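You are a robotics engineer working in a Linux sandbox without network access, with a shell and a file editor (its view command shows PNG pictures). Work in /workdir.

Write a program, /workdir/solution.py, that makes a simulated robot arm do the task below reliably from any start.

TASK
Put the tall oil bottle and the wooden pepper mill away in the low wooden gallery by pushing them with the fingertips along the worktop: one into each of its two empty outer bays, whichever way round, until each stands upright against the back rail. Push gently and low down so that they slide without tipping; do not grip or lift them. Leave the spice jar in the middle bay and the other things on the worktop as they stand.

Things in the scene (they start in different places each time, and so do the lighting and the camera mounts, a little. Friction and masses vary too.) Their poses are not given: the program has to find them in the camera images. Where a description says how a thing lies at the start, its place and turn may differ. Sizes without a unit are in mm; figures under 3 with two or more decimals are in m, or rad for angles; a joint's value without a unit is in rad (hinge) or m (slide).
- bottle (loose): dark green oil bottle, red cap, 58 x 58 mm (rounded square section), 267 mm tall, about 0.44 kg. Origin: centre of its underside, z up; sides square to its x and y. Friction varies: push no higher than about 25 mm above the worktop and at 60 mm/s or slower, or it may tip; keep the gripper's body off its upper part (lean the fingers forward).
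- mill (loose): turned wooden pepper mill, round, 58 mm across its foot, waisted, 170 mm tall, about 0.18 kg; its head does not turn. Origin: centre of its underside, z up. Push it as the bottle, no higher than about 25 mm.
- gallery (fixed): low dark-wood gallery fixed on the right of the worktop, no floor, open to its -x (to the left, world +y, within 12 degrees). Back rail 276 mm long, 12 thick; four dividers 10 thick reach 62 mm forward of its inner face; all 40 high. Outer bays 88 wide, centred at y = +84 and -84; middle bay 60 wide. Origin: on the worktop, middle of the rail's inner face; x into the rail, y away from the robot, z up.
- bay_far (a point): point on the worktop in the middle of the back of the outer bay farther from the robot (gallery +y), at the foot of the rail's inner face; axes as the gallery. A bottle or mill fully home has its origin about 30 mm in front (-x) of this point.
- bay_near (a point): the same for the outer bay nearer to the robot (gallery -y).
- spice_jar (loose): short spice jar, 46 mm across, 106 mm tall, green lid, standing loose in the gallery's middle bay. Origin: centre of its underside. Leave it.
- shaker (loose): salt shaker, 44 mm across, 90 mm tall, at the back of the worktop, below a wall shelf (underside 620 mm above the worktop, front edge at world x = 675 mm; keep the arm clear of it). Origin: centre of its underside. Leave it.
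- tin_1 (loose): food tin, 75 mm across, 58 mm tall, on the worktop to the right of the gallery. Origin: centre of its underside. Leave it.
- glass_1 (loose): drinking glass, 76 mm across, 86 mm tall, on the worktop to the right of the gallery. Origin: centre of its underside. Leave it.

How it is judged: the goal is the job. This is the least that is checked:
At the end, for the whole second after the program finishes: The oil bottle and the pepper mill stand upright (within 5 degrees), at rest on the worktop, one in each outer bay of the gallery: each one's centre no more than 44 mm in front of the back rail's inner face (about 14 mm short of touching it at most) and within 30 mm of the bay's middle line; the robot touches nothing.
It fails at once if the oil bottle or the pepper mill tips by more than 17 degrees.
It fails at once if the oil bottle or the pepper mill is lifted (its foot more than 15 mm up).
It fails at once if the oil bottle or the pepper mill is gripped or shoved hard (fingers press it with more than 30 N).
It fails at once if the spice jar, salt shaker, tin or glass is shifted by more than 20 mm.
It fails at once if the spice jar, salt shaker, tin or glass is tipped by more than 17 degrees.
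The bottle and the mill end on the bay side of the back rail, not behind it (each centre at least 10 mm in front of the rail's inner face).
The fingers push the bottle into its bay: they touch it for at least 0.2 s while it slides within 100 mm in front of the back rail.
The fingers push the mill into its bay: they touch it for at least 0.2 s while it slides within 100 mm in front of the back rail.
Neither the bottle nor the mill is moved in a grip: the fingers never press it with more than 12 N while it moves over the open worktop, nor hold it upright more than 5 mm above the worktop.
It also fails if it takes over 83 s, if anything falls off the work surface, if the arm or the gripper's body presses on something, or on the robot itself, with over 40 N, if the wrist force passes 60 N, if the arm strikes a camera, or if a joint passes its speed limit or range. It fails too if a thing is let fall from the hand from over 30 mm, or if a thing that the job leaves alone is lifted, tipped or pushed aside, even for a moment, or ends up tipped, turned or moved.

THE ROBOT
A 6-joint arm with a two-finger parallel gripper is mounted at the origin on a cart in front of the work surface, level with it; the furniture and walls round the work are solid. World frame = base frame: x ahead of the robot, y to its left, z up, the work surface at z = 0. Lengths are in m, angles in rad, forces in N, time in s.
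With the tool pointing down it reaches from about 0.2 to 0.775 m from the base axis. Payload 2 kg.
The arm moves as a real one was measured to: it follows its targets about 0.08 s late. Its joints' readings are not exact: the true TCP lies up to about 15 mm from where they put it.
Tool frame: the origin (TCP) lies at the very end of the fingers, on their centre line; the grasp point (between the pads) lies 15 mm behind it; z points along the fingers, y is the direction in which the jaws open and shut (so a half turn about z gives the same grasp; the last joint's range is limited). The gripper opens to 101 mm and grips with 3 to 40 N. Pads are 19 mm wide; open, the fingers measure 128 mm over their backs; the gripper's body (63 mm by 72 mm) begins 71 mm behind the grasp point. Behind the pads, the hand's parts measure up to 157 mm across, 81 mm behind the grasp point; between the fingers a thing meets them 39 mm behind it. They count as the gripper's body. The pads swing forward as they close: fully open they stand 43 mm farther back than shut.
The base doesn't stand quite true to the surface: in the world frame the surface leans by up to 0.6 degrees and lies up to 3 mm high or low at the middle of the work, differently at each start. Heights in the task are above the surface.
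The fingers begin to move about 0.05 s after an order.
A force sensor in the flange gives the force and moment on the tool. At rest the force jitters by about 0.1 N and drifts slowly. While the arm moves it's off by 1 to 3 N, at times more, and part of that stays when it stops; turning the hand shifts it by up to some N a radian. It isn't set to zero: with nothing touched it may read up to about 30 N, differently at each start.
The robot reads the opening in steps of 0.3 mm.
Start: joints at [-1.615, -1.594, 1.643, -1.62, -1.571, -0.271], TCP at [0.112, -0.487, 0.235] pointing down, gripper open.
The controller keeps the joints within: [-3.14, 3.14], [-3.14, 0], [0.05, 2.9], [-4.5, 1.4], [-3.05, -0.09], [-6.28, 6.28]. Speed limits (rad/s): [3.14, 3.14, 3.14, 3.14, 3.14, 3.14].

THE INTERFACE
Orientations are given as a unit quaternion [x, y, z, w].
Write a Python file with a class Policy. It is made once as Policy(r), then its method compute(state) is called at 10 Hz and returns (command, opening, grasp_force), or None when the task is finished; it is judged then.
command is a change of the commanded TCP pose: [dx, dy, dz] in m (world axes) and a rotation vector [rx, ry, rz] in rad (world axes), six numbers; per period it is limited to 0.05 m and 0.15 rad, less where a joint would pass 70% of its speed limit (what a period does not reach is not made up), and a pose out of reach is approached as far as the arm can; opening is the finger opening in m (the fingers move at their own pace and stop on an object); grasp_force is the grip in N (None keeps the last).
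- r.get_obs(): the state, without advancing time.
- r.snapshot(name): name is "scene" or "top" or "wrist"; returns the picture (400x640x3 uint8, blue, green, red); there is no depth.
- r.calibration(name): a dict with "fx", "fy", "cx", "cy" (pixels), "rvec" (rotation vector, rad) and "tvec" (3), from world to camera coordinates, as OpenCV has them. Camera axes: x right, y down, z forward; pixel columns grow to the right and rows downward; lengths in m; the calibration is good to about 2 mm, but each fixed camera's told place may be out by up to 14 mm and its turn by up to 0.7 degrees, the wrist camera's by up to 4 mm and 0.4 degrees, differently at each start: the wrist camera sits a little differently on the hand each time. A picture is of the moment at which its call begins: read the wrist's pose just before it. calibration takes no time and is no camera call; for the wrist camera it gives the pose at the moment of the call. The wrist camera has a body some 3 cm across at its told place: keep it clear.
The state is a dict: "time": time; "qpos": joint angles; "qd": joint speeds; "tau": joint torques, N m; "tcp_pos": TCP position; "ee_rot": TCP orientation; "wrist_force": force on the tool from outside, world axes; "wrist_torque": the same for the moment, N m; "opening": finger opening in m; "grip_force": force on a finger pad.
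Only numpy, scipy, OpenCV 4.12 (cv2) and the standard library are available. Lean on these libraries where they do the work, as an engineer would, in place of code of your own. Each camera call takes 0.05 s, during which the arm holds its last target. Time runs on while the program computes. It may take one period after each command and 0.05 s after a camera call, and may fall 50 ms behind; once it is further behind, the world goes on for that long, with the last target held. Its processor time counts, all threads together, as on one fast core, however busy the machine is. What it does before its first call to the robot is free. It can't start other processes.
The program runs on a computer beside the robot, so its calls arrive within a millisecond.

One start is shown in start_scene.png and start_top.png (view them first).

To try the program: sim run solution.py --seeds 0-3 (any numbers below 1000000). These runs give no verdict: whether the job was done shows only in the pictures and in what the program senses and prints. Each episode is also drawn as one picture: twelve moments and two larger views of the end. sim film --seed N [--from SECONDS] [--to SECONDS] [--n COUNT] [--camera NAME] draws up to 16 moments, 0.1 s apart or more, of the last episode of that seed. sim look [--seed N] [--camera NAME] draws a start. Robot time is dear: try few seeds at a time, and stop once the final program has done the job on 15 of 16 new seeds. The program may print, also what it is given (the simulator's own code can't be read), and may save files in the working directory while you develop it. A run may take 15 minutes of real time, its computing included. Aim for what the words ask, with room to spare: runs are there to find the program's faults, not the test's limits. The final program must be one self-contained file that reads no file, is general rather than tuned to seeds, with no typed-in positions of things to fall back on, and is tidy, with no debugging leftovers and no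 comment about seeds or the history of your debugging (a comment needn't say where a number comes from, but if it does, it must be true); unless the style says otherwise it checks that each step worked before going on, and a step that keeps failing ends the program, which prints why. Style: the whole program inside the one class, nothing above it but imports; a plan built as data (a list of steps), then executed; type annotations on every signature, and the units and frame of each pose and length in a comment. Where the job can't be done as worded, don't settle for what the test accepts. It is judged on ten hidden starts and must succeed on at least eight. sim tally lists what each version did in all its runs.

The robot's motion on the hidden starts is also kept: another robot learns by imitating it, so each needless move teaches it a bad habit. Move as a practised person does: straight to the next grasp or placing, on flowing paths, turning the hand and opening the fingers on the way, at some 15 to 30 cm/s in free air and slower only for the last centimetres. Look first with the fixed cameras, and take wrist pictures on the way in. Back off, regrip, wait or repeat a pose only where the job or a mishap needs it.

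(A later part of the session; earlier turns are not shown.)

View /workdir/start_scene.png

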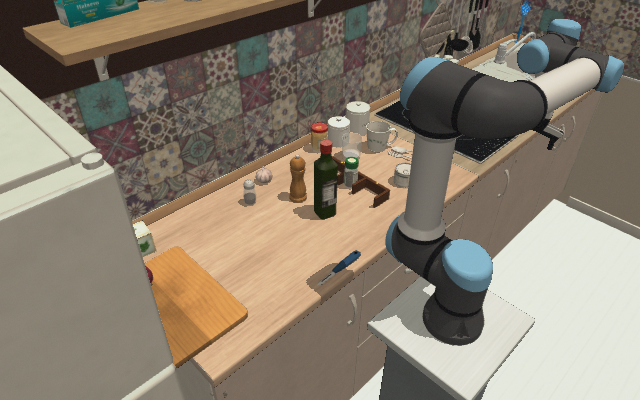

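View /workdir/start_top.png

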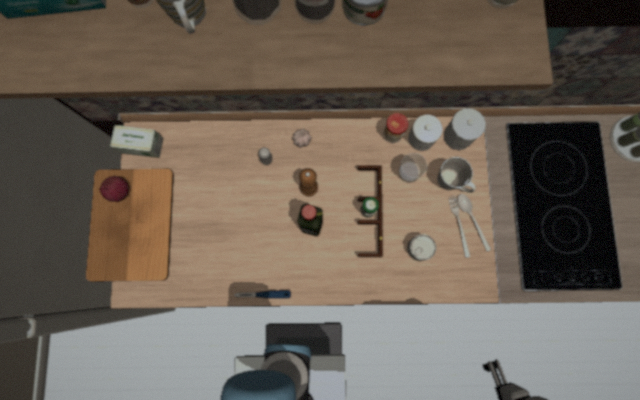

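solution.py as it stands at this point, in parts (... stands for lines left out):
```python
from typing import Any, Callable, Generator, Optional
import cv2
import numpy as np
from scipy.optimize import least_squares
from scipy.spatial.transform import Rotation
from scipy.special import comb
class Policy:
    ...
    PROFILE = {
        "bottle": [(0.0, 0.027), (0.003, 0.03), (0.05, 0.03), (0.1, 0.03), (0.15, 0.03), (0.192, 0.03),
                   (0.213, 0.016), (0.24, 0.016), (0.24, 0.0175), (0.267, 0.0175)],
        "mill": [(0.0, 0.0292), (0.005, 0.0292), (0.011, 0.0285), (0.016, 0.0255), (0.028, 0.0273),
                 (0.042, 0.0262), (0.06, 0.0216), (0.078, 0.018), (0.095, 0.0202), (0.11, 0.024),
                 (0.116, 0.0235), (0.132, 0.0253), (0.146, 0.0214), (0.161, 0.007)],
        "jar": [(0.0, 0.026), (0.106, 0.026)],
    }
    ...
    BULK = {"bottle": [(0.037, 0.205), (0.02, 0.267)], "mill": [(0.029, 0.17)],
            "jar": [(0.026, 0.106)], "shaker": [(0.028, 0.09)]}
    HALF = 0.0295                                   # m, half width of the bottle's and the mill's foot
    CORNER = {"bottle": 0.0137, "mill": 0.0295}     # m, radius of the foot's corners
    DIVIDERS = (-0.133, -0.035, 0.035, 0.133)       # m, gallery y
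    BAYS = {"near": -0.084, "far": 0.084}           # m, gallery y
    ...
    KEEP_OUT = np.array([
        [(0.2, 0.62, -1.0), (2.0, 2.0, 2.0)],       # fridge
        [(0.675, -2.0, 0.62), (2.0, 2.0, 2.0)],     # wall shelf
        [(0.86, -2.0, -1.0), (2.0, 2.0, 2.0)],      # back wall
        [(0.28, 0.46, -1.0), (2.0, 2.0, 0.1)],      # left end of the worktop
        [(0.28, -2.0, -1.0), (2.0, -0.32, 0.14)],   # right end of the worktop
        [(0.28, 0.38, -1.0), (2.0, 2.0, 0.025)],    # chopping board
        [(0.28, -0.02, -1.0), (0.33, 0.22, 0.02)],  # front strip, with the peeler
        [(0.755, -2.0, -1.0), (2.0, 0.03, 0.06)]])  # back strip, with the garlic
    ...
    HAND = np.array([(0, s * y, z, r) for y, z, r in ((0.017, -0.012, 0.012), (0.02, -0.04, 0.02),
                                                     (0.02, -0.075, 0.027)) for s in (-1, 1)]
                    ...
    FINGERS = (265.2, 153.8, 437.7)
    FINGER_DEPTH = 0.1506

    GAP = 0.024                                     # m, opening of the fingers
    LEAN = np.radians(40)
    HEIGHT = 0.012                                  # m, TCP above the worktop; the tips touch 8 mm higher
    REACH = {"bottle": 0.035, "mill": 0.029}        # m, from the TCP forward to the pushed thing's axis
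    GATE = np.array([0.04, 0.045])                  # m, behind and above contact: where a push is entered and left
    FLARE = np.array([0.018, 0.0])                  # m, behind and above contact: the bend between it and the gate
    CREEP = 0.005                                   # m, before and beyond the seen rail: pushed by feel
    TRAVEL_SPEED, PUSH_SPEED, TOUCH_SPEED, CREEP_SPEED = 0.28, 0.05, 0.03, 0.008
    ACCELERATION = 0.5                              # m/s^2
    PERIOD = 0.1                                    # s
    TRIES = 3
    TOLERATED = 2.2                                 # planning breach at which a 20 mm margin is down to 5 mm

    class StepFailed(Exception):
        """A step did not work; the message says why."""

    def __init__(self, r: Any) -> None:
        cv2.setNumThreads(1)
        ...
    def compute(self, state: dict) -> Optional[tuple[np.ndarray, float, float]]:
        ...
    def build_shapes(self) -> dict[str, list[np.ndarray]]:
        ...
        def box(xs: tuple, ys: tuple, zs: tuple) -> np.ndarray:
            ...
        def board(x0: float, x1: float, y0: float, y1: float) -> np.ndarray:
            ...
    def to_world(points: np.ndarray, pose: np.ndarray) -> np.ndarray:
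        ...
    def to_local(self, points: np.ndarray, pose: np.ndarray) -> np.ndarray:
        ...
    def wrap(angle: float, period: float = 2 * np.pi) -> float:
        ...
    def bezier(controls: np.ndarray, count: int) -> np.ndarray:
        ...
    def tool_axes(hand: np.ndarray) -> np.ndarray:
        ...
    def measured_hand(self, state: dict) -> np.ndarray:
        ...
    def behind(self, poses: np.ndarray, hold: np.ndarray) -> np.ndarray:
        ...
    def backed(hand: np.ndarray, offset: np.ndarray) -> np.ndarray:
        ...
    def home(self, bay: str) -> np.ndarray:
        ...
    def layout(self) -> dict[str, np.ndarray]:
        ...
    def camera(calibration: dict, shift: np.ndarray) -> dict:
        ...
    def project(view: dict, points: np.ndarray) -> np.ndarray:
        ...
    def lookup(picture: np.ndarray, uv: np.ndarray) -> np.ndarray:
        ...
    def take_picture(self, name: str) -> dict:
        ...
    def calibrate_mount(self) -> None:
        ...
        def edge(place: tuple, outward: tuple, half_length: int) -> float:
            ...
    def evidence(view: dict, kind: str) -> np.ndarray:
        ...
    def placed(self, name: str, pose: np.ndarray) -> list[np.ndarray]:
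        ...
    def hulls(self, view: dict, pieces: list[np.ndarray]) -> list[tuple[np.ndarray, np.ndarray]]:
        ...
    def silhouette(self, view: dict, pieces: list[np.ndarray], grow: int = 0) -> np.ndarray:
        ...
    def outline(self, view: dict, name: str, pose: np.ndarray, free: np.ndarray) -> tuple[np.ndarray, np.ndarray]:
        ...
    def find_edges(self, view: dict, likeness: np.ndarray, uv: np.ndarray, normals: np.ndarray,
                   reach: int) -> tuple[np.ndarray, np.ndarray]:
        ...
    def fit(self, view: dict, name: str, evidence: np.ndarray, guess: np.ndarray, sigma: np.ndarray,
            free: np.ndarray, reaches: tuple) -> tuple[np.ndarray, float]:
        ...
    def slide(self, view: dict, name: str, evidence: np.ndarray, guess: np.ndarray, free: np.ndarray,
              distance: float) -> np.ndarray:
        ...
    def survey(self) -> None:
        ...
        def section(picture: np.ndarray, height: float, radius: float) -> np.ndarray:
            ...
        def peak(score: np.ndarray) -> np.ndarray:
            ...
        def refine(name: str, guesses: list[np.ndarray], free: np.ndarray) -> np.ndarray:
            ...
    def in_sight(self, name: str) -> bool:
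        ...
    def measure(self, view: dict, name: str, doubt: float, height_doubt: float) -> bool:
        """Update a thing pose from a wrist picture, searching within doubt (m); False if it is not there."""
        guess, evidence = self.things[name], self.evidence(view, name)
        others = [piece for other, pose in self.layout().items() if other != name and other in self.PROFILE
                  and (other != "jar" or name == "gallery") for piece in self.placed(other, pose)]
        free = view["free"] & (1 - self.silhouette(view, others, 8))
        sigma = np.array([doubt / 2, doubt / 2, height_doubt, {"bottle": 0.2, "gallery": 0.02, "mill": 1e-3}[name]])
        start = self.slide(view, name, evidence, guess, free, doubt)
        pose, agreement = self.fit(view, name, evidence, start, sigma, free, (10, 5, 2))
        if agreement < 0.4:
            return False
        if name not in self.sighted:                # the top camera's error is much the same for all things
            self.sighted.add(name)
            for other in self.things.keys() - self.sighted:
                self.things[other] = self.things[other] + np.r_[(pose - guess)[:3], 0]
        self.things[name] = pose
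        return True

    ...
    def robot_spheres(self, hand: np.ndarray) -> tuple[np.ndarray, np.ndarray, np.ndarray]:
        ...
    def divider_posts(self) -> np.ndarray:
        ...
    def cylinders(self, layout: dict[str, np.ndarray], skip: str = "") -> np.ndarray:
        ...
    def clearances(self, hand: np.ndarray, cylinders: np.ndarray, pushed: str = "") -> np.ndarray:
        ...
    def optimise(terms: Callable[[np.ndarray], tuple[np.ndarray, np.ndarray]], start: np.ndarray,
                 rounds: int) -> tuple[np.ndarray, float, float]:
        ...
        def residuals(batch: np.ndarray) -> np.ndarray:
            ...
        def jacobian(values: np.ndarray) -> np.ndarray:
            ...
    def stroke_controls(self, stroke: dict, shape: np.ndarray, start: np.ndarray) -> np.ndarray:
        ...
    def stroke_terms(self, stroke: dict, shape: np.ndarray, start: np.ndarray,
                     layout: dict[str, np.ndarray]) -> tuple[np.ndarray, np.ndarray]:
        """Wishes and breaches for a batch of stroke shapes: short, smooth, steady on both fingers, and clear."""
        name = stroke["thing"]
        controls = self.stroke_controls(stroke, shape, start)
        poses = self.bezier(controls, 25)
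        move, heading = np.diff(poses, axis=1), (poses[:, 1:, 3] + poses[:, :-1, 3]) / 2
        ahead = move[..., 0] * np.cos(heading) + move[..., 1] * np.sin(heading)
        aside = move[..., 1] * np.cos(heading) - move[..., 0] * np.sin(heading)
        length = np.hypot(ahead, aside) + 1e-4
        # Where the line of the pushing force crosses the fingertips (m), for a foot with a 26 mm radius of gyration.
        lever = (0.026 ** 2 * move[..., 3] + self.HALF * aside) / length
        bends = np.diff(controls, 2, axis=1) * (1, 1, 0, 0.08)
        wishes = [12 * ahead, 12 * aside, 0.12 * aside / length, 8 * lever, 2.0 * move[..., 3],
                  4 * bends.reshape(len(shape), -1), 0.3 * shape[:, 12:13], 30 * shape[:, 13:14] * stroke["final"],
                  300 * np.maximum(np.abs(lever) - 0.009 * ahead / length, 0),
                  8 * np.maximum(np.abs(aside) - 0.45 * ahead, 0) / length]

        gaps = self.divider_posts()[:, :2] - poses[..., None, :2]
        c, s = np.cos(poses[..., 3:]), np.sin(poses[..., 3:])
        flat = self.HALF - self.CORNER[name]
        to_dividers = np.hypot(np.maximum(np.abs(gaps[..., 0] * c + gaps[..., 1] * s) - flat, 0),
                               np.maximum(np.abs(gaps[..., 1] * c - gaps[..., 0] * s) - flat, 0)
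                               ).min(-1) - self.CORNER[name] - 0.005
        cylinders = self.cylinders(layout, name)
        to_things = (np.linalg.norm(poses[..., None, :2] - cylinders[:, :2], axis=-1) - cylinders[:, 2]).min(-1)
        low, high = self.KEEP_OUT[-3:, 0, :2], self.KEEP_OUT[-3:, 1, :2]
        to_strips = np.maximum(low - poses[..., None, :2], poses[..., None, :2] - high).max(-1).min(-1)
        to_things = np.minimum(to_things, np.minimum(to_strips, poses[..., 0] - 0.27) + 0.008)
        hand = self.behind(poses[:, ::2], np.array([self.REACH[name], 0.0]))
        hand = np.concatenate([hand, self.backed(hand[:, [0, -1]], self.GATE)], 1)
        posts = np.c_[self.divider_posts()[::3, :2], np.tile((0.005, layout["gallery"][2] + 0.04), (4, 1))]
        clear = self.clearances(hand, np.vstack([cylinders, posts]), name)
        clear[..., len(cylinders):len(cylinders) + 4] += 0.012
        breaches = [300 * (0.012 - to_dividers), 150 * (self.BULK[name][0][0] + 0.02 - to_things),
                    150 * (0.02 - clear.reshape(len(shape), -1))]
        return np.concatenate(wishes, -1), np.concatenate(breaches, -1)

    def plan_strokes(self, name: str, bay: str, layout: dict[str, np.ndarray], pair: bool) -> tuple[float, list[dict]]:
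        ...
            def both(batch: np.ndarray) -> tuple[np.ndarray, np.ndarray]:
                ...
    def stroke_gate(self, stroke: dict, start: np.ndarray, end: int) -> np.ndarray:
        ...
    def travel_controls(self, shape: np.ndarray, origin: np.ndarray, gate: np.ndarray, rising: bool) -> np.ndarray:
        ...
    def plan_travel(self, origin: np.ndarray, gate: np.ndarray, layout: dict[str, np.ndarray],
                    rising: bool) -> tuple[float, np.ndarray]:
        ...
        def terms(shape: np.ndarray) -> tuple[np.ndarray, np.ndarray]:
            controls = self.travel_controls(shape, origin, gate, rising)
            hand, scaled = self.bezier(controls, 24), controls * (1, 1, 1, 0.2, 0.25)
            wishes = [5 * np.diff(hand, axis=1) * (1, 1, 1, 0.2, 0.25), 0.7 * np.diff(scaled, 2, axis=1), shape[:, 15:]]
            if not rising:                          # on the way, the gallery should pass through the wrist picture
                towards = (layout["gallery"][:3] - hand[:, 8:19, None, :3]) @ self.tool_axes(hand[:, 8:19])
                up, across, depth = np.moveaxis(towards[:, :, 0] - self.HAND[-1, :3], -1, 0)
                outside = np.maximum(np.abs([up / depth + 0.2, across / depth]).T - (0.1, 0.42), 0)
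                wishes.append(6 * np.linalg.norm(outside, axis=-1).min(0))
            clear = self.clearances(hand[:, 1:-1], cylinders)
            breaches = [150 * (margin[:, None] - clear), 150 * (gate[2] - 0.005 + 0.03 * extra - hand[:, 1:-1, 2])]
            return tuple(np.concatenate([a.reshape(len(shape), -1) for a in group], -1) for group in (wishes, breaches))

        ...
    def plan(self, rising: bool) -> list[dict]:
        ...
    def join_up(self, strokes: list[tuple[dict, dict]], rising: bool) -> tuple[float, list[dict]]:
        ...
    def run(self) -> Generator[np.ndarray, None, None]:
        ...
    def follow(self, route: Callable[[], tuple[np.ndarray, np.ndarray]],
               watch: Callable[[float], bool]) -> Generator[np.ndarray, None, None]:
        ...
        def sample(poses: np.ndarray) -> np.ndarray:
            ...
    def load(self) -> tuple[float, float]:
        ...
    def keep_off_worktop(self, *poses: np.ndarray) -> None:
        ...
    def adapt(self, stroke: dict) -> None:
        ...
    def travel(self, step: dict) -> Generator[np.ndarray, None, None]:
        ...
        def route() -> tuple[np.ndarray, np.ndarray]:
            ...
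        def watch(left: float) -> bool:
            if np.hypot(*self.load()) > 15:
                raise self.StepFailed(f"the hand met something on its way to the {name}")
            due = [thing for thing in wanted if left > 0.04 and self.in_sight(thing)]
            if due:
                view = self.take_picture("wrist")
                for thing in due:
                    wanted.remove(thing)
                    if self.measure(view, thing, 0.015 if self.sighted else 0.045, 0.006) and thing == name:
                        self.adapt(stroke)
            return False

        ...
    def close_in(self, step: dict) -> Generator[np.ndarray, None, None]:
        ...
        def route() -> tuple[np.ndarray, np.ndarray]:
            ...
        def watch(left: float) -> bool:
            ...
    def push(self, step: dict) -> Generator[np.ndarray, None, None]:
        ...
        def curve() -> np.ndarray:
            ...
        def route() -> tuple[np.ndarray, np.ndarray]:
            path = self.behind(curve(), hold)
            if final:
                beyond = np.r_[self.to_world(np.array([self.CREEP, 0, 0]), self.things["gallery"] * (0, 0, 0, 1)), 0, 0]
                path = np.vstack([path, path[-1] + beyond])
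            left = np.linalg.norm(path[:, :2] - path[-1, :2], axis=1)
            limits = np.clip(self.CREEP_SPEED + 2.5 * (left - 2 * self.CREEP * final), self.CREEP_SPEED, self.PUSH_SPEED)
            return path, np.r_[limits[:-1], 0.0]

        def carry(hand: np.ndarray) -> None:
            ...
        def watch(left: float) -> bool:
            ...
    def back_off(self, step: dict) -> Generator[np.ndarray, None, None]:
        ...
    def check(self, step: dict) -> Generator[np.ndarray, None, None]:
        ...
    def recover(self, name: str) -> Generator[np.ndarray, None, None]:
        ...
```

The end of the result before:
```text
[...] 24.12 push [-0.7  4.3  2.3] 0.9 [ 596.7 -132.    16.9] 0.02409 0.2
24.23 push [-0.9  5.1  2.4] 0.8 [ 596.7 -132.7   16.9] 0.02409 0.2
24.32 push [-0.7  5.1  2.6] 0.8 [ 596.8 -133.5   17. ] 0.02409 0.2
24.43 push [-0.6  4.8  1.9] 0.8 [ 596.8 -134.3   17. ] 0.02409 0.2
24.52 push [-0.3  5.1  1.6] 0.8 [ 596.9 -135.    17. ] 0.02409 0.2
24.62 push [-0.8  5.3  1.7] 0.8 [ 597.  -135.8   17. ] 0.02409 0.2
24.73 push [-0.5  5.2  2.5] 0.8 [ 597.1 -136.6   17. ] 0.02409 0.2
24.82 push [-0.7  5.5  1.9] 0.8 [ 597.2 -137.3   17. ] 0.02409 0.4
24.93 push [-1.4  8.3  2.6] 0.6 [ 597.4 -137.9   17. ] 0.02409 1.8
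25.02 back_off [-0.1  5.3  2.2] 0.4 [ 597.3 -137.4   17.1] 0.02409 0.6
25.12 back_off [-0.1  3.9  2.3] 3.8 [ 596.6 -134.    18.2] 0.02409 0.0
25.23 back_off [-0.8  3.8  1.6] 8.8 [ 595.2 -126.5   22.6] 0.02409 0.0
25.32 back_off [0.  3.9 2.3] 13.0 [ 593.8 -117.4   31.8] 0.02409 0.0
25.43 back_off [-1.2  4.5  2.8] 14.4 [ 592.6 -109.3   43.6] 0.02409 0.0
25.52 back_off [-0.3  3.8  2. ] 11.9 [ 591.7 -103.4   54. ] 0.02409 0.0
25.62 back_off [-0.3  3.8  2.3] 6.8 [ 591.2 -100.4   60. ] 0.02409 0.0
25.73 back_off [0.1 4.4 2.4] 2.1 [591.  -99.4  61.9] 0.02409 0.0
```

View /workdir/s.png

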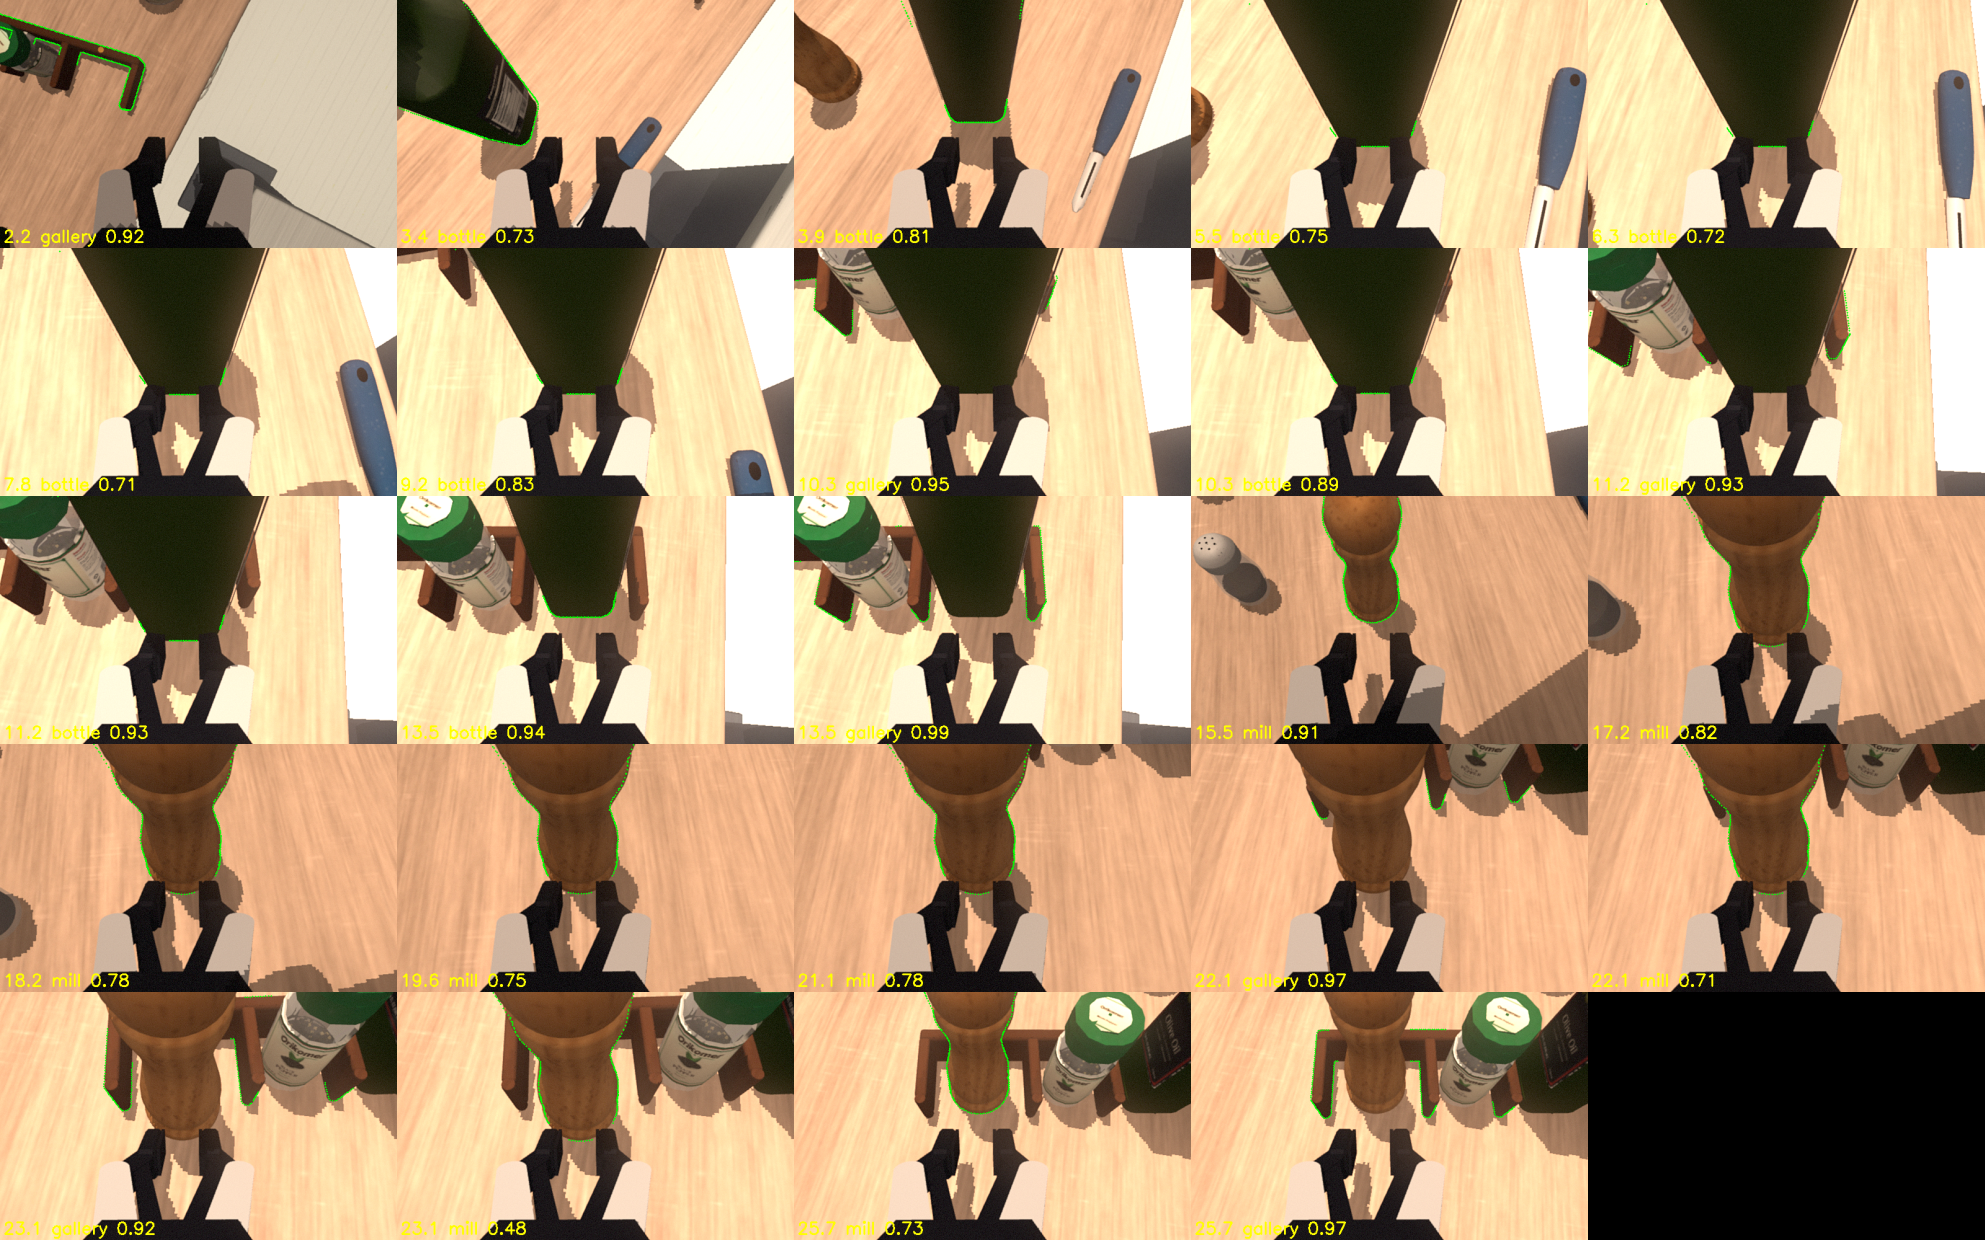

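```bash
cd /workdir; cat > z.py <<'E'
import pickle,sys,cv2,numpy as np
from solution import Policy
np.set_printoptions(precision=1,suppress=True,linewidth=200)
def revive(P,v):
    class R:
        get_obs=lambda s:None
        calibration=lambda s,n:None
        snapshot=lambda s,n:v['image']
    P.r=R();P.camera=lambda *a:{k:v[k] for k in 'Rtfc'};P.measured_hand=lambda s:v['hand'];return P.take_picture('wrist')
if __name__=='__main__':
  P=Policy(None);L,M,top=pickle.load(open(f'd/run483.pk','rb'));T=[]
  for k in (1,2,3,11):
    t,n,v,p,a,free,*_=M[k];v=revive(P,v);ev=P.evidence(v,n)
    for z in (0,.004,.008,.012,.016,.02):
        print(t,z,*[np.round(x*s,2) for x,s in zip(P.fit(v,n,ev,np.r_[p[:2],z,p[3]],np.array([.01,.01,1e-5,.2]),free,(10,5,2)),(1000,1))])
    q,a=P.fit(v,n,ev,np.r_[p[:2],.008,p[3]],np.array([.01,.01,1e-5,.2]),free,(10,5,2))
    c=P.project(v,q[:3]).astype(int);x0=max(c[0]-110,0);y0=max(c[1]-120,0)
    o=cv2.resize(np.clip(255*(v['image'][y0:y0+200,x0:x0+220]/200)**.6,0,255).astype('u1'),None,fx=4,fy=4,interpolation=cv2.INTER_CUBIC)
    for u in P.project(v,P.outline(v,n,q,free)[0]): cv2.circle(o,tuple(np.round((u-(x0,y0)+.5)*4-.5).astype(int)),2,(0,255,0),-1)
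    T.append(o)
  cv2.imwrite('s.png',np.vstack([np.hstack(T[:2]),np.hstack(T[2:])]))
E
python3 z.py
```

View /workdir/s.png

```text
3.375 0 [474.8 105.1   0.  739.3] 0.58
3.375 0.004 [474.4 105.5   4.  686.6] 0.57
3.375 0.008 [473.8 105.7   8.  645. ] 0.56
3.375 0.012 [472.7 107.7  12.  460.1] 0.57
3.375 0.016 [471.9 107.5  16.  458.1] 0.61
3.375 0.02 [470.8 107.3  20.  454.7] 0.66
3.925 0 [472.2 107.5   0.  560.4] 0.53
3.925 0.004 [471.3 107.5   4.  490. ] 0.57
3.925 0.008 [471.8 109.4   8.  479.2] 0.76
3.925 0.012 [471.  110.5  12.  480.1] 0.8
3.925 0.016 [470.1 111.5  16.  482.1] 0.79
3.925 0.02 [469.  112.5  20.  483.6] 0.71
5.475 0 [  474.5    93.6    -0.  -1205.3] 0.58
5.475 0.004 [  475.6    95.2     4.  -1194.3] 0.85
5.475 0.008 [  475.2    96.      8.  -1203.3] 0.92
5.475 0.012 [  475.1    97.1    12.  -1201.1] 0.76
5.475 0.016 [  475.3    98.2    16.  -1199.8] 0.72
5.475 0.02 [  475.2    99.3    20.  -1201.3] 0.68
13.475 0 [  438.   -200.      0.  -1396.8] 0.7
13.475 0.004 [  438.5  -198.4     4.  -1401.3] 0.88
13.475 0.008 [  438.1  -197.1     8.  -1401.6] 0.93
13.475 0.012 [  437.6  -195.9    12.  -1400.7] 0.98
13.475 0.016 [  437.   -194.6    16.  -1397.9] 0.8
13.475 0.02 [  437.9  -192.9    20.  -1409.4] 0.7
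```

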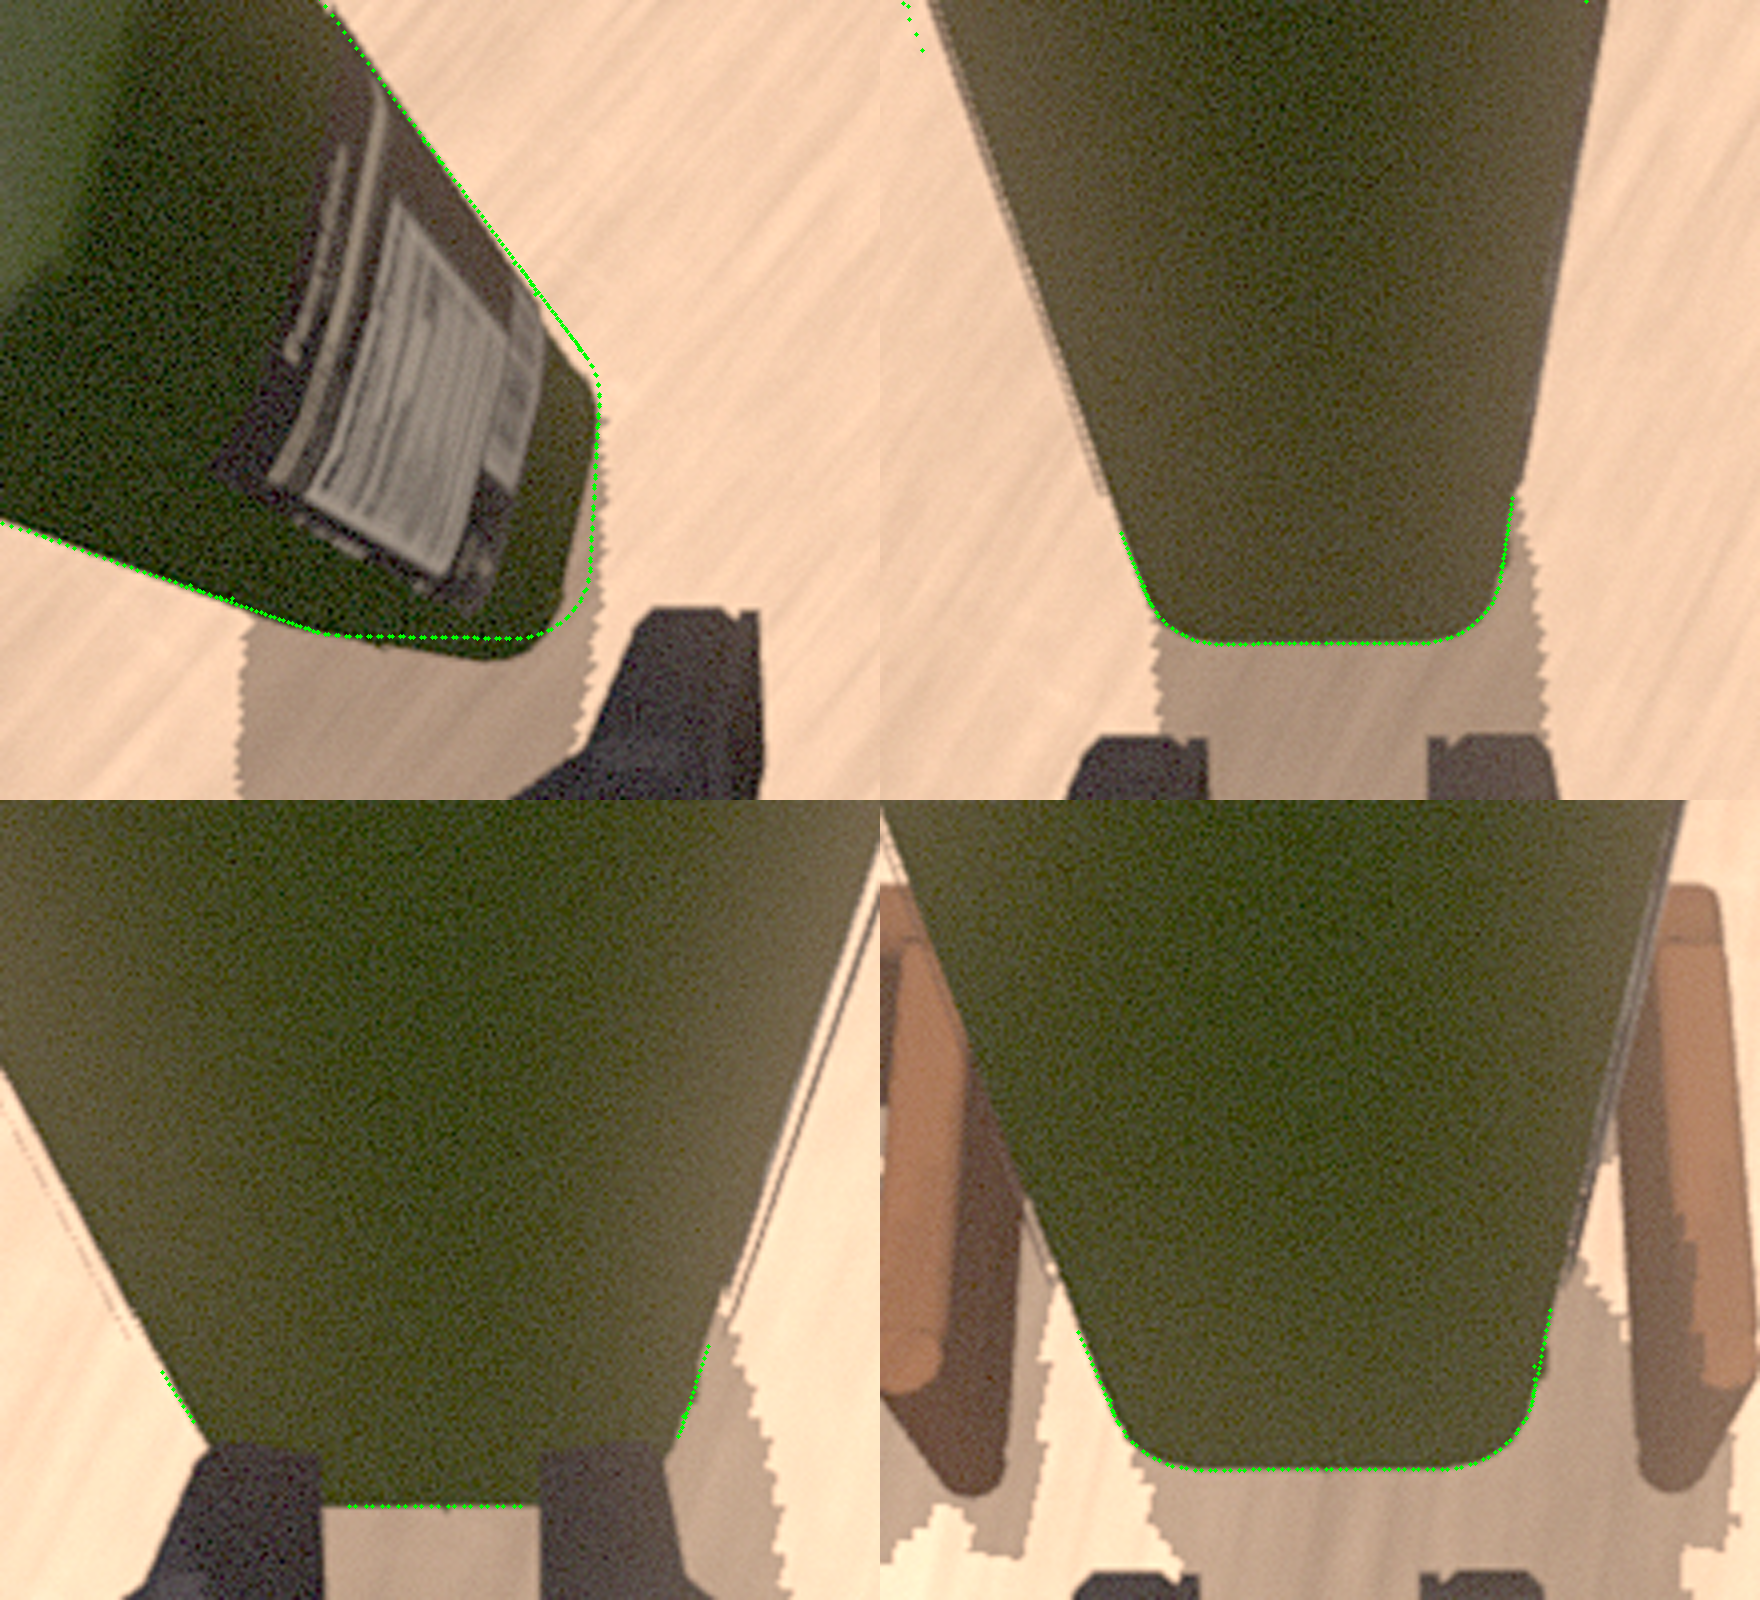

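```bash
cd /workdir; python3 - <<'E'
s=open('solution.py').read()
def rep(a,b):
    global s
    assert a in s,a
    s=s.replace(a,b)
rep('''        others = [piece for other, pose in self.layout().items() if other != name and other in self.PROFILE
                  and (other != "jar" or name == "gallery") for piece in self.placed(other, pose)]
        free = view["free"] & (1 - self.silhouette(view, others, 8))
''','''        others = [piece for other, pose in self.layout().items() if other != name and other in self.shapes
                  for piece in self.placed(other, pose)]
        free = view["free"] & (1 - self.silhouette(view, others, 7))
''')
rep("0.015 if self.sighted else 0.045, 0.006) and thing == name:","*((0.015, 1e-4) if self.sighted else (0.045, 0.008))) and thing == name:")
rep("hand, scaled = self.bezier(controls, 24), controls * (1, 1, 1, 0.2, 0.25)","scale = (1, 1, 1, 0.3, 0.3)             # m per rad for the angles\n            hand = self.bezier(controls, 24)")
rep("wishes = [5 * np.diff(hand, axis=1) * (1, 1, 1, 0.2, 0.25), 0.7 * np.diff(scaled, 2, axis=1), shape[:, 15:]]","wishes = [5 * np.diff(hand, axis=1) * scale, 0.7 * np.diff(controls, 2, axis=1) * scale, shape[:, 15:],\n                      8 * shape[:, 3:15:5]]")
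rep("0.28, 0.05, 0.03, 0.008","0.28, 0.05, 0.03, 0.0035")
rep("CREEP = 0.005                                   # m, before and beyond the seen rail: pushed by feel","OVERRUN = 0.004                                 # m, how far past the seen rail a push may creep to feel it")
rep("np.array([self.CREEP, 0, 0])","np.array([self.OVERRUN, 0, 0])")
rep("2.5 * (left - 2 * self.CREEP * final)","2.5 * (left - self.OVERRUN * final)")
rep("TOLERATED = 2.2                                 # planning breach at which a 20 mm margin is down to 5 mm","TOLERATED = 3.0                                 # planning breach at which a 20 mm margin is used up")
rep("- 0.009 * ahead / length","- 0.011 * ahead / length")
open('solution.py','w').write(s)
E
cat > touch.txt <<'E'

B2=Policy
class Policy(B2):
    def close_in(s,step):
        name=step['stroke']['thing'];g=s.junction.copy()
        s.measure(s.take_picture('wrist'),name,.015,.006);z0=s.things[name][2];p=g.copy()
        for k in range(8): p=p.copy();p[2]+=(z0+.014-g[2])/8;yield p
        for k in range(4): yield p
        f=s.state['wrist_force'][2]
        while s.state['wrist_force'][2]-f<2.5: p=p-[0,0,.0004,0,0];yield p
        z=s.state['tcp_pos'][2]-.004;print('TOUCH',name,round(1000*z,1),'vision',round(1000*z0,1));s.top['z'+name]=z
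        for k in range(1,9): yield p+(g-p)*k/8
        yield g;yield g
        s.speed=0
        yield from Base.close_in(s,step)
E
cat solution.py wrap.txt touch.txt > dev.py; sim run dev.py --seeds 4,20,25,12 2>&1 | cut -c1-200
```

```text
seed 4: ran (43.67 s, 0.57 s of it while the program computed)
  peaks (forces smoothed over 0.04 s; joint_speed as a share of its limit): {'wrist_N': 6.45, 'joint_speed': 0.46}
  printed:
    tag 8082 mount [-0.  -2.5  2.7] {'gallery': array([ 580.8, -196.6,   -0. , -100.2]), 'bottle': array([503.3, 143.3,  -0. ,  39.1]), 'mill': array([622. ,  12.9,   0. , -10. ]), 'shaker': array([77
    0.0 travel {'thing': 'bottle', 'bay': 'near', 'face': np.float64(-0.8887111025537939), 'final': True}
      2.2 travel gallery a=0.95 [ 603.  -202.1   13.7  -99.6] d [22.2 -5.6 13.7  0.7] rel 
      4.0 travel bottle a=0.50 [514.9 146.9  13.7  27.5] d [-10.7   9.2  -0.  -11.5] rel [  61.6   36.5 -128.9  -10.2]
      4.3 close_in bottle a=0.85 [515.1 147.2   8.3  32.3] d [ 0.2  0.3 -5.5  4.7] rel [ 75.3   2.5 -76.4   2.1]
    TOUCH bottle 8.5 vision 8.3
      9.2 close_in bottle a=0.98 [515.3 146.7   7.3  32.2] d [ 0.2 -0.5 -1.  -0. ] rel [ 75.4   0.2 -63.6   4.7]
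    10.3 push {'thing': 'bottle', 'bay': 'near', 'face': np.float64(-0.8887111025537939), 'final': True}
      10.8 push bottle a=0.93 [519.9 130.4   7.6 -61.5] d [ 0.3  0.  -0.  -0. ] rel [ 35.1   0.2 -11.9  -0. ]
      11.4 push bottle a=0.86 [525.5 106.4   8.2 -66.3] d [ 0.1  0.3 -0.   0.1] rel [ 34.9   0.5 -11.9   0.1]
      12.8 push bottle a=0.82 [535.   37.4   9.6 -77.7] d [ 0.3  0.5 -0.   0.2] rel [ 34.5   0.9 -11.9   0.2]
      14.3 push bottle a=0.79 [536.4 -32.7  11.1 -85.7] d [ 0.3  0.3 -0.   0.2] rel [ 34.2   1.2 -11.9   0.2]
      15.3 push gallery a=0.91 [ 601.4 -197.5    8.7  -99.7] d [-1.6  4.6 -5.  -0.1] rel 
      15.3 push bottle a=0.73 [533.6 -82.6  12.2 -90.1] d [ 0.2  0.3 -0.  -0.1] rel [ 33.9   1.4 -11.9  -0.1]
      16.3 push gallery a=0.94 [ 601.6 -198.2    9.6  -99.9] d [ 0.2 -0.7  0.9 -0.2] rel 
      16.3 push bottle a=0.85 [ 527.9 -126.2    8.6  -92.9] d [-0.2 -0.9 -0.  -0.2] rel [ 34.8   1.3 -13.4  -0.2]
      18.1 check bottle a=0.95 [ 524.2 -153.5    9.   -94.4] d [-0.   1.1 -0.6 -0.1] rel [ 63.1   1.4 -39.5  -0.1]
      18.1 check gallery a=0.97 [ 601.8 -198.     9.3  -99.9] d [ 0.2  0.3 -0.3 -0.1] rel 
    the bottle stands 0.9 mm off the rail and -0.1 mm off the middle of its bay
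    18.1 travel {'thing': 'mill', 'bay': 'far', 'face': np.float64(-1.1720578484141204), 'final': True}
      19.3 close_in mill a=0.46 [637.5  17.4  13.8 -10. ] d [4.  0.9 0.  0. ] rel [ 72.6  11.9 -70.8 -27.5]
    TOUCH mill 9.1 vision 13.8
      25.3 close_in mill a=0.45 [637.4  17.   13.1 -10. ] d [-0.1 -0.4 -0.7 -0. ] rel [ 69.8   3.8 -57.8 -28.2]
    26.6 push {'thing': 'mill', 'bay': 'far', 'face': np.float64(-1.1720578484141204), 'final': True}
      27.1 push mill a=0.38 [648.1  -1.5  12.8 -71.7] d [ 0.8 -0.8  0.   0. ] rel [ 30.    0.6 -12.    0. ]
      28.4 push mill a=0.36 [675.9 -59.2  11.8 -78.6] d [ 0.6 -1.2  0.  -0. ] rel [ 30.3   0.4 -12.1  -0. ]
    a step failed: the mill has slipped off the fingertips
      29.3 back_off mill a=0.46 [677.5 -61.1  12.  -78.6] d [ 2.2 -3.   0.3  0. ] rel [ 68.6   0.8 -56.4   0.4]
    29.3 travel {'thing': 'mill', 'bay': 'far', 'face': np.float64(-1.228596967476465), 'final': True}
      30.2 close_in mill a=0.51 [677.5 -60.3  13.8 -78.6] d [0.  0.8 1.8 0. ] rel [ 72.9  -0.1 -65.7   0.9]
    TOUCH mill 9.5 vision 13.8
      36.1 close_in mill a=0.49 [677.5 -60.5  13.8 -78.6] d [-0.  -0.2 -0.   0. ] rel [ 68.4   0.1 -55.4   0.9]
    37.3 push {'thing': 'mill', 'bay': 'far', 'face': np.float64(-1.228596967476465), 'final': True}
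      37.8 push gallery a=0.98 [ 601.1 -197.4    6.3 -100. ] d [-0.7  0.5 -2.9 -0. ] rel 
      37.8 push mill a=0.40 [682.  -78.7  13.1 -80.7] d [ 0.3 -0.8  0.   0. ] rel [ 29.9   0.2 -12.1   0. ]
      38.4 push gallery a=0.99 [ 601.6 -197.4    7.   -99.7] d [0.5 0.  0.7 0.3] rel 
      38.4 push mill a=0.41 [ 688.1 -107.6   10.8  -82.9] d [-0.2 -0.4 -0.  -0. ] rel [ 30.3  -0.1 -12.4  -0. ]
      39.4 push gallery a=0.94 [ 601.7 -197.7    9.   -99.8] d [ 0.1 -0.3  2.  -0.2] rel 
      39.4 push mill a=0.43 [ 693.  -152.5    8.6  -85.5] d [ 0.7 -1.  -0.   0. ] rel [ 31.4   0.6 -12.1   0. ]
      42.3 check mill a=0.58 [ 690.3 -183.5    9.4  -89.8] d [ 1.1  1.7  0.4 -0. ] rel [ 68.8   1.7 -56.3   0. ]
      42.3 check gallery a=1.00 [ 602.  -197.2    8.9  -99.8] d [ 0.3  0.5 -0.2  0. ] rel 
    the mill stands -1.0 mm off the rail and 0.6 mm off the middle of its bay
    done: the bottle is in the near bay, the mill is in the far bay
seed 20: ran (42.38 s, 0.58 s of it while the program computed)
  peaks (forces smoothed over 0.04 s; joint_speed as a share of its limit): {'wrist_N': 7.77, 'joint_speed': 0.46}
  printed:
    tag 7508 mount [ 0.1 -0.6 -1.6] {'gallery': array([ 475.1, -231.9,    0. ,  -89.4]), 'bottle': array([643. ,  23.7,   0. ,   3.9]), 'mill': array([425.5,  28.1,   0. ,  -1.9]), 'shaker': array([74
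    0.0 travel {'thing': 'mill', 'bay': 'near', 'face': np.float64(-1.7745111914258926), 'final': True}
      2.2 travel gallery a=0.95 [ 487.  -218.2   15.2  -89.7] d [12.  13.7 15.2 -0.3] rel 
      3.5 travel mill a=0.43 [435.5  49.5  15.2  -1.9] d [-2.   7.7 -0.  -0. ] rel [  70.7    1.5 -137.6    7. ]
      3.9 close_in mill a=0.69 [434.7  46.3   5.   -1.9] d [ -0.8  -3.2 -10.2   0. ] rel [ 76.   -0.7 -81.5   7.6]
    TOUCH mill 3.1 vision 5.0
      9.2 close_in mill a=0.74 [434.6  45.7   3.8  -1.9] d [-0.1 -0.6 -1.1  0. ] rel [ 73.   -0.3 -68.5   7.6]
    10.4 push {'thing': 'mill', 'bay': 'near', 'face': np.float64(-1.7745111914258926), 'final': True}
      10.9 push mill a=0.57 [432.3  27.6   4.5 -99.1] d [ 0.6 -1.9 -0.  -0. ] rel [ 30.8   0.9 -12.   -0. ]
      11.4 push mill a=0.54 [427.9   4.4   5.8 -98.7] d [ 0.1  0.5 -0.   0. ] rel [ 30.2   0.9 -11.9   0. ]
      12.9 push mill a=0.34 [416.3 -62.5   9.2 -96.9] d [ 0.   1.6 -0.  -0. ] rel [ 28.7   0.8 -11.9  -0. ]
      13.9 push gallery a=0.76 [ 484.7 -217.     5.3  -90.6] d [-2.4  1.2 -9.9 -0.8] rel 
      13.9 push mill a=0.32 [ 409.6 -110.6   11.5  -94.8] d [ 0.1  2.8 -0.  -0. ] rel [ 27.4   0.7 -12.   -0. ]
    a step failed: the mill has slipped off the fingertips
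      14.8 back_off mill a=0.69 [ 409.3 -114.2    7.5  -94.8] d [-0.2 -0.9 -3.9 -0. ] rel [ 67.2   0.8 -60.9  -0.2]
    14.8 travel {'thing': 'mill', 'bay': 'near', 'face': np.float64(-1.5806296874427221), 'final': True}
      15.8 close_in mill a=0.81 [ 409.4 -115.2    5.   -94.8] d [ 0.  -0.9 -2.5 -0. ] rel [ 74.6  -0.2 -69.9   1.7]
    TOUCH mill 3.9 vision 5.0
      21.0 close_in mill a=0.75 [ 409.3 -115.5    4.7  -94.8] d [-0.1 -0.4 -0.3 -0. ] rel [ 70.3   0.  -59.9   1.7]
    22.1 push {'thing': 'mill', 'bay': 'near', 'face': np.float64(-1.5806296874427221), 'final': True}
      22.6 push gallery a=0.82 [ 484.8 -217.5    5.4  -90.5] d [ 0.2 -0.5  0.1  0. ] rel 
      22.6 push mill a=0.60 [ 407.  -134.9    4.9  -95.8] d [ 0.2 -1.7 -0.  -0. ] rel [ 30.6   0.4 -12.   -0. ]
      23.1 push gallery a=0.71 [ 485.1 -217.6    5.5  -90.2] d [ 0.3 -0.2  0.   0.4] rel 
      23.1 push mill a=0.57 [ 404.4 -154.3    5.1  -94.4] d [-0.  -0.2  0.  -0. ] rel [ 30.8   0.4 -12.   -0. ]
      25.9 check mill a=0.66 [ 401.9 -189.4    5.5  -90.3] d [0.7 1.5 0.1 0. ] rel [ 58.9   1.  -38.9   0. ]
      25.9 check gallery a=0.89 [ 485.5 -217.5    6.3  -90.4] d [ 0.4  0.2  0.8 -0.2] rel 
    the mill stands -2.0 mm off the rail and 0.2 mm off the middle of its bay
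    25.9 travel {'thing': 'bottle', 'bay': 'far', 'face': np.float64(-1.5023279528252824), 'final': True}
      27.7 close_in bottle a=0.98 [650.6  39.1   7.8   4.1] d [-2.3 -5.9 -7.4  0.1] rel [ 82.5   0.7 -71.6   0.2]
    TOUCH bottle 6.7 vision 7.8
      32.8 close_in bottle a=1.00 [650.7  38.4   5.8   4.4] d [ 0.1 -0.8 -1.9  0.3] rel [ 81.5  -2.8 -66.5   0.5]
    34.0 push {'thing': 'bottle', 'bay': 'far', 'face': np.float64(-1.5023279528252824), 'final': True}
      34.5 push bottle a=0.87 [646.8  21.    5.9 -89.8] d [ 0.2 -0.1 -0.  -0.2] rel [ 35.1   0.2 -12.   -0.2]
      35.1 push bottle a=0.89 [636.8  -7.6   5.9 -95.3] d [-0.   0.  -0.  -0.3] rel [ 35.1   0.2 -12.   -0.3]
      36.6 push bottle a=0.87 [ 604.9  -70.5    6.  -100. ] d [ 0.   0.  -0.  -0.1] rel [ 35.    0.2 -11.9  -0.1]
      37.6 push gallery a=1.00 [ 487.3 -213.2    5.7  -90.3] d [ 1.8  4.3 -0.6  0.1] rel 
      37.6 push bottle a=0.87 [ 582.8 -114.8    6.1  -97.9] d [-0.1  0.  -0.  -0.3] rel [ 35.    0.2 -11.9  -0.3]
      38.6 push gallery a=0.84 [ 484.6 -216.5    2.7  -90.2] d [-2.7 -3.3 -3.   0.2] rel 
      38.6 push bottle a=0.84 [ 572.  -155.5    5.7  -94. ] d [-0.1 -0.1 -0.  -0.4] rel [ 35.1   0.  -12.2  -0.4]
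      41.0 check bottle a=0.91 [ 569.4 -187.5    3.8  -91.1] d [ 0.4  0.4  1.1 -0.2] rel [ 74.    0.4 -55.8  -0.1]
      41.0 check gallery a=0.89 [ 485.3 -215.7    4.8  -90.2] d [ 0.7  0.8  2.1 -0. ] rel 
    the bottle stands -1.1 mm off the rail and -0.0 mm off the middle of its bay
    done: the mill is in the near bay, the bottle is in the far bay
seed 25: stopped at 0.69 s: the program stopped with an error, or used up its computing time (0.69 s, 0.44 s of it while the program computed)
  peaks (forces smoothed over 0.04 s; joint_speed as a share of its limit): {'wrist_N': 0.02, 'joint_speed': 0.0}
  printed:
    Traceback (most recent call last):
      File "/workdir/dev.py", line 926, in compute
        if o is None: pickle.dump((s.L,s.M,s.top),open(f'd/run{s.tag}.pk','wb'))
                                           ^^^^^
    AttributeError: 'Policy' object has no attribute 'top'
    a step failed: the top camera does not show the mill
    a step failed: the top camera does not show the mill
    a step failed: the top camera does not show the mill
    a step failed: the top camera does not show the mill
    giving up: the top camera does not show the mill
seed 12: ran (39.48 s, 0.88 s of it while the program computed)
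  peaks (forces smoothed over 0.04 s; joint_speed as a share of its limit): {'wrist_N': 8.18, 'joint_speed': 0.52}
  printed:
    tag 5409 mount [-0.3 -1.1 -2.8] {'gallery': array([ 454.1, -269.7,   -0. ,  -98. ]), 'bottle': array([518.9, -27.6,  -0. ,  57.3]), 'mill': array([678.6,  89.5,   0. ,  -1.1]), 'shaker': array([79
    0.0 travel {'thing': 'bottle', 'bay': 'far', 'face': np.float64(-0.5711951387330103), 'final': True}
      2.5 travel gallery a=0.92 [ 463.  -285.3   10.9  -97.6] d [  8.9 -15.5  10.9   0.4] rel 
      2.9 travel bottle a=0.76 [528.2 -37.2  10.9  58.3] d [ 0.5  6.  -0.   1. ] rel [  33.3  193.7 -186.8   18.6]
      3.9 close_in bottle a=0.95 [526.8 -34.8   8.9  57.7] d [-1.4  2.4 -2.  -0.6] rel [ 79.9   2.4 -74.3  -0.4]
    TOUCH bottle 6.4 vision 8.9
      9.4 close_in bottle a=1.00 [526.9 -35.2   8.1  57.6] d [ 0.1 -0.4 -0.8 -0.1] rel [ 72.8   1.  -59.9  -0.7]
    10.7 push {'thing': 'bottle', 'bay': 'far', 'face': np.float64(-0.5711951387330103), 'final': True}
      11.2 push bottle a=0.84 [539.  -46.8   8.4 -43.7] d [-0.1 -0.8 -0.  -0.1] rel [ 35.5  -0.7 -11.8  -0.1]
      12.0 push bottle a=0.83 [556.3 -75.2   8.9 -62.4] d [-0.1  0.3 -0.  -0.6] rel [ 35.2  -0.6 -11.8  -0.6]
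      13.5 push bottle a=0.77 [ 566.2 -140.8    9.7  -82.9] d [ 0.2  0.3 -0.  -0.6] rel [ 35.   -0.3 -11.9  -0.6]
      14.5 push gallery a=0.64 [ 464.2 -278.1    3.6  -97.6] d [ 1.2  7.1 -7.3  0. ] rel 
      14.5 push bottle a=0.82 [ 562.5 -190.3   10.2  -91.2] d [ 0.   0.1 -0.  -0.8] rel [ 34.8  -0.3 -11.9  -0.8]
      15.5 push gallery a=0.78 [ 462.6 -280.7    5.3  -97.8] d [-1.6 -2.6  1.7 -0.2] rel 
      15.5 push bottle a=0.88 [ 556.2 -232.7    4.   -95.5] d [-0.4 -1.6  0.  -0.5] rel [ 36.5  -0.6 -14.   -0.5]
      18.1 check bottle a=0.89 [ 550.1 -264.3    5.7  -98. ] d [ 0.3  1.1  0.4 -0.6] rel [ 64.8  -0.1 -38.5  -0.5]
      18.1 check gallery a=0.85 [ 463.1 -279.7    6.1  -98.6] d [ 0.5  1.   0.8 -0.8] rel 
    the bottle stands -1.3 mm off the rail and -0.3 mm off the middle of its bay
    18.1 travel {'thing': 'mill', 'bay': 'near', 'face': np.float64(-1.7217290431060295), 'final': True}
      20.2 close_in mill a=0.58 [678.7  83.    8.7  -1.1] d [-9.3  3.  -2.2  0. ] rel [ 70.6  -2.8 -71.2  20. ]
    TOUCH mill 8.2 vision 8.7
      25.2 close_in mill a=0.61 [678.6  83.    8.8  -1.1] d [-0.1  0.   0.1 -0. ] rel [ 69.6  -9.9 -59.1  20.2]
    26.5 push {'thing': 'mill', 'bay': 'near', 'face': np.float64(-1.7217290431060295), 'final': True}
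      27.0 push mill a=0.41 [ 664.8   65.2    8.7 -113.4] d [-0.2 -1.6  0.  -0. ] rel [ 30.5   0.4 -12.   -0. ]
      28.8 push mill a=0.41 [ 600.3    3.1    8.2 -121.1] d [ 0.   0.1  0.  -0. ] rel [ 30.4   0.4 -12.   -0. ]
      30.3 push mill a=0.42 [ 546.1  -41.7    7.8 -123.2] d [0. 0. 0. 0.] rel [ 30.4   0.4 -12.    0. ]
      31.7 push mill a=0.40 [ 491.8  -85.4    7.4 -122. ] d [0.  0.1 0.  0. ] rel [ 30.3   0.4 -11.9   0. ]
      33.2 push mill a=0.43 [ 441.2 -132.3    7.  -117.2] d [-0.1  0.   0.   0. ] rel [ 30.4   0.3 -12.    0. ]
      34.2 push gallery a=0.69 [ 461.9 -281.9    5.5  -98.5] d [-1.2 -2.2 -0.6  0.1] rel 
      34.2 push mill a=0.53 [ 410.7 -170.4    6.6 -111.5] d [-0.1 -0.   0.   0. ] rel [ 30.4   0.2 -12.    0. ]
      35.2 push gallery a=0.69 [ 462.6 -282.3    6.3  -98.1] d [ 0.7 -0.4  0.8  0.4] rel 
      35.2 push mill a=0.52 [ 390.4 -210.9    5.7 -104.7] d [-0.3 -0.2 -0.  -0. ] rel [ 30.7  -0.  -12.2  -0. ]
      38.1 check mill a=0.65 [ 384.5 -242.5    6.   -99.2] d [ 1.2  1.3 -0.3  0. ] rel [ 68.5   0.9 -57.    0. ]
      38.1 check gallery a=0.82 [ 463.4 -281.9    7.2  -98.3] d [ 0.8  0.4  0.9 -0.2] rel 
    the mill stands -1.8 mm off the rail and 0.3 mm off the middle of its bay
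    done: the bottle is in the far bay, the mill is in the near bay
seed 4 drawn, picture: /workdir/pics/film_9_4.png
seed 12 drawn, picture: /workdir/pics/film_9_12.png
seed 20 drawn, picture: /workdir/pics/film_9_20.png
4 run
```

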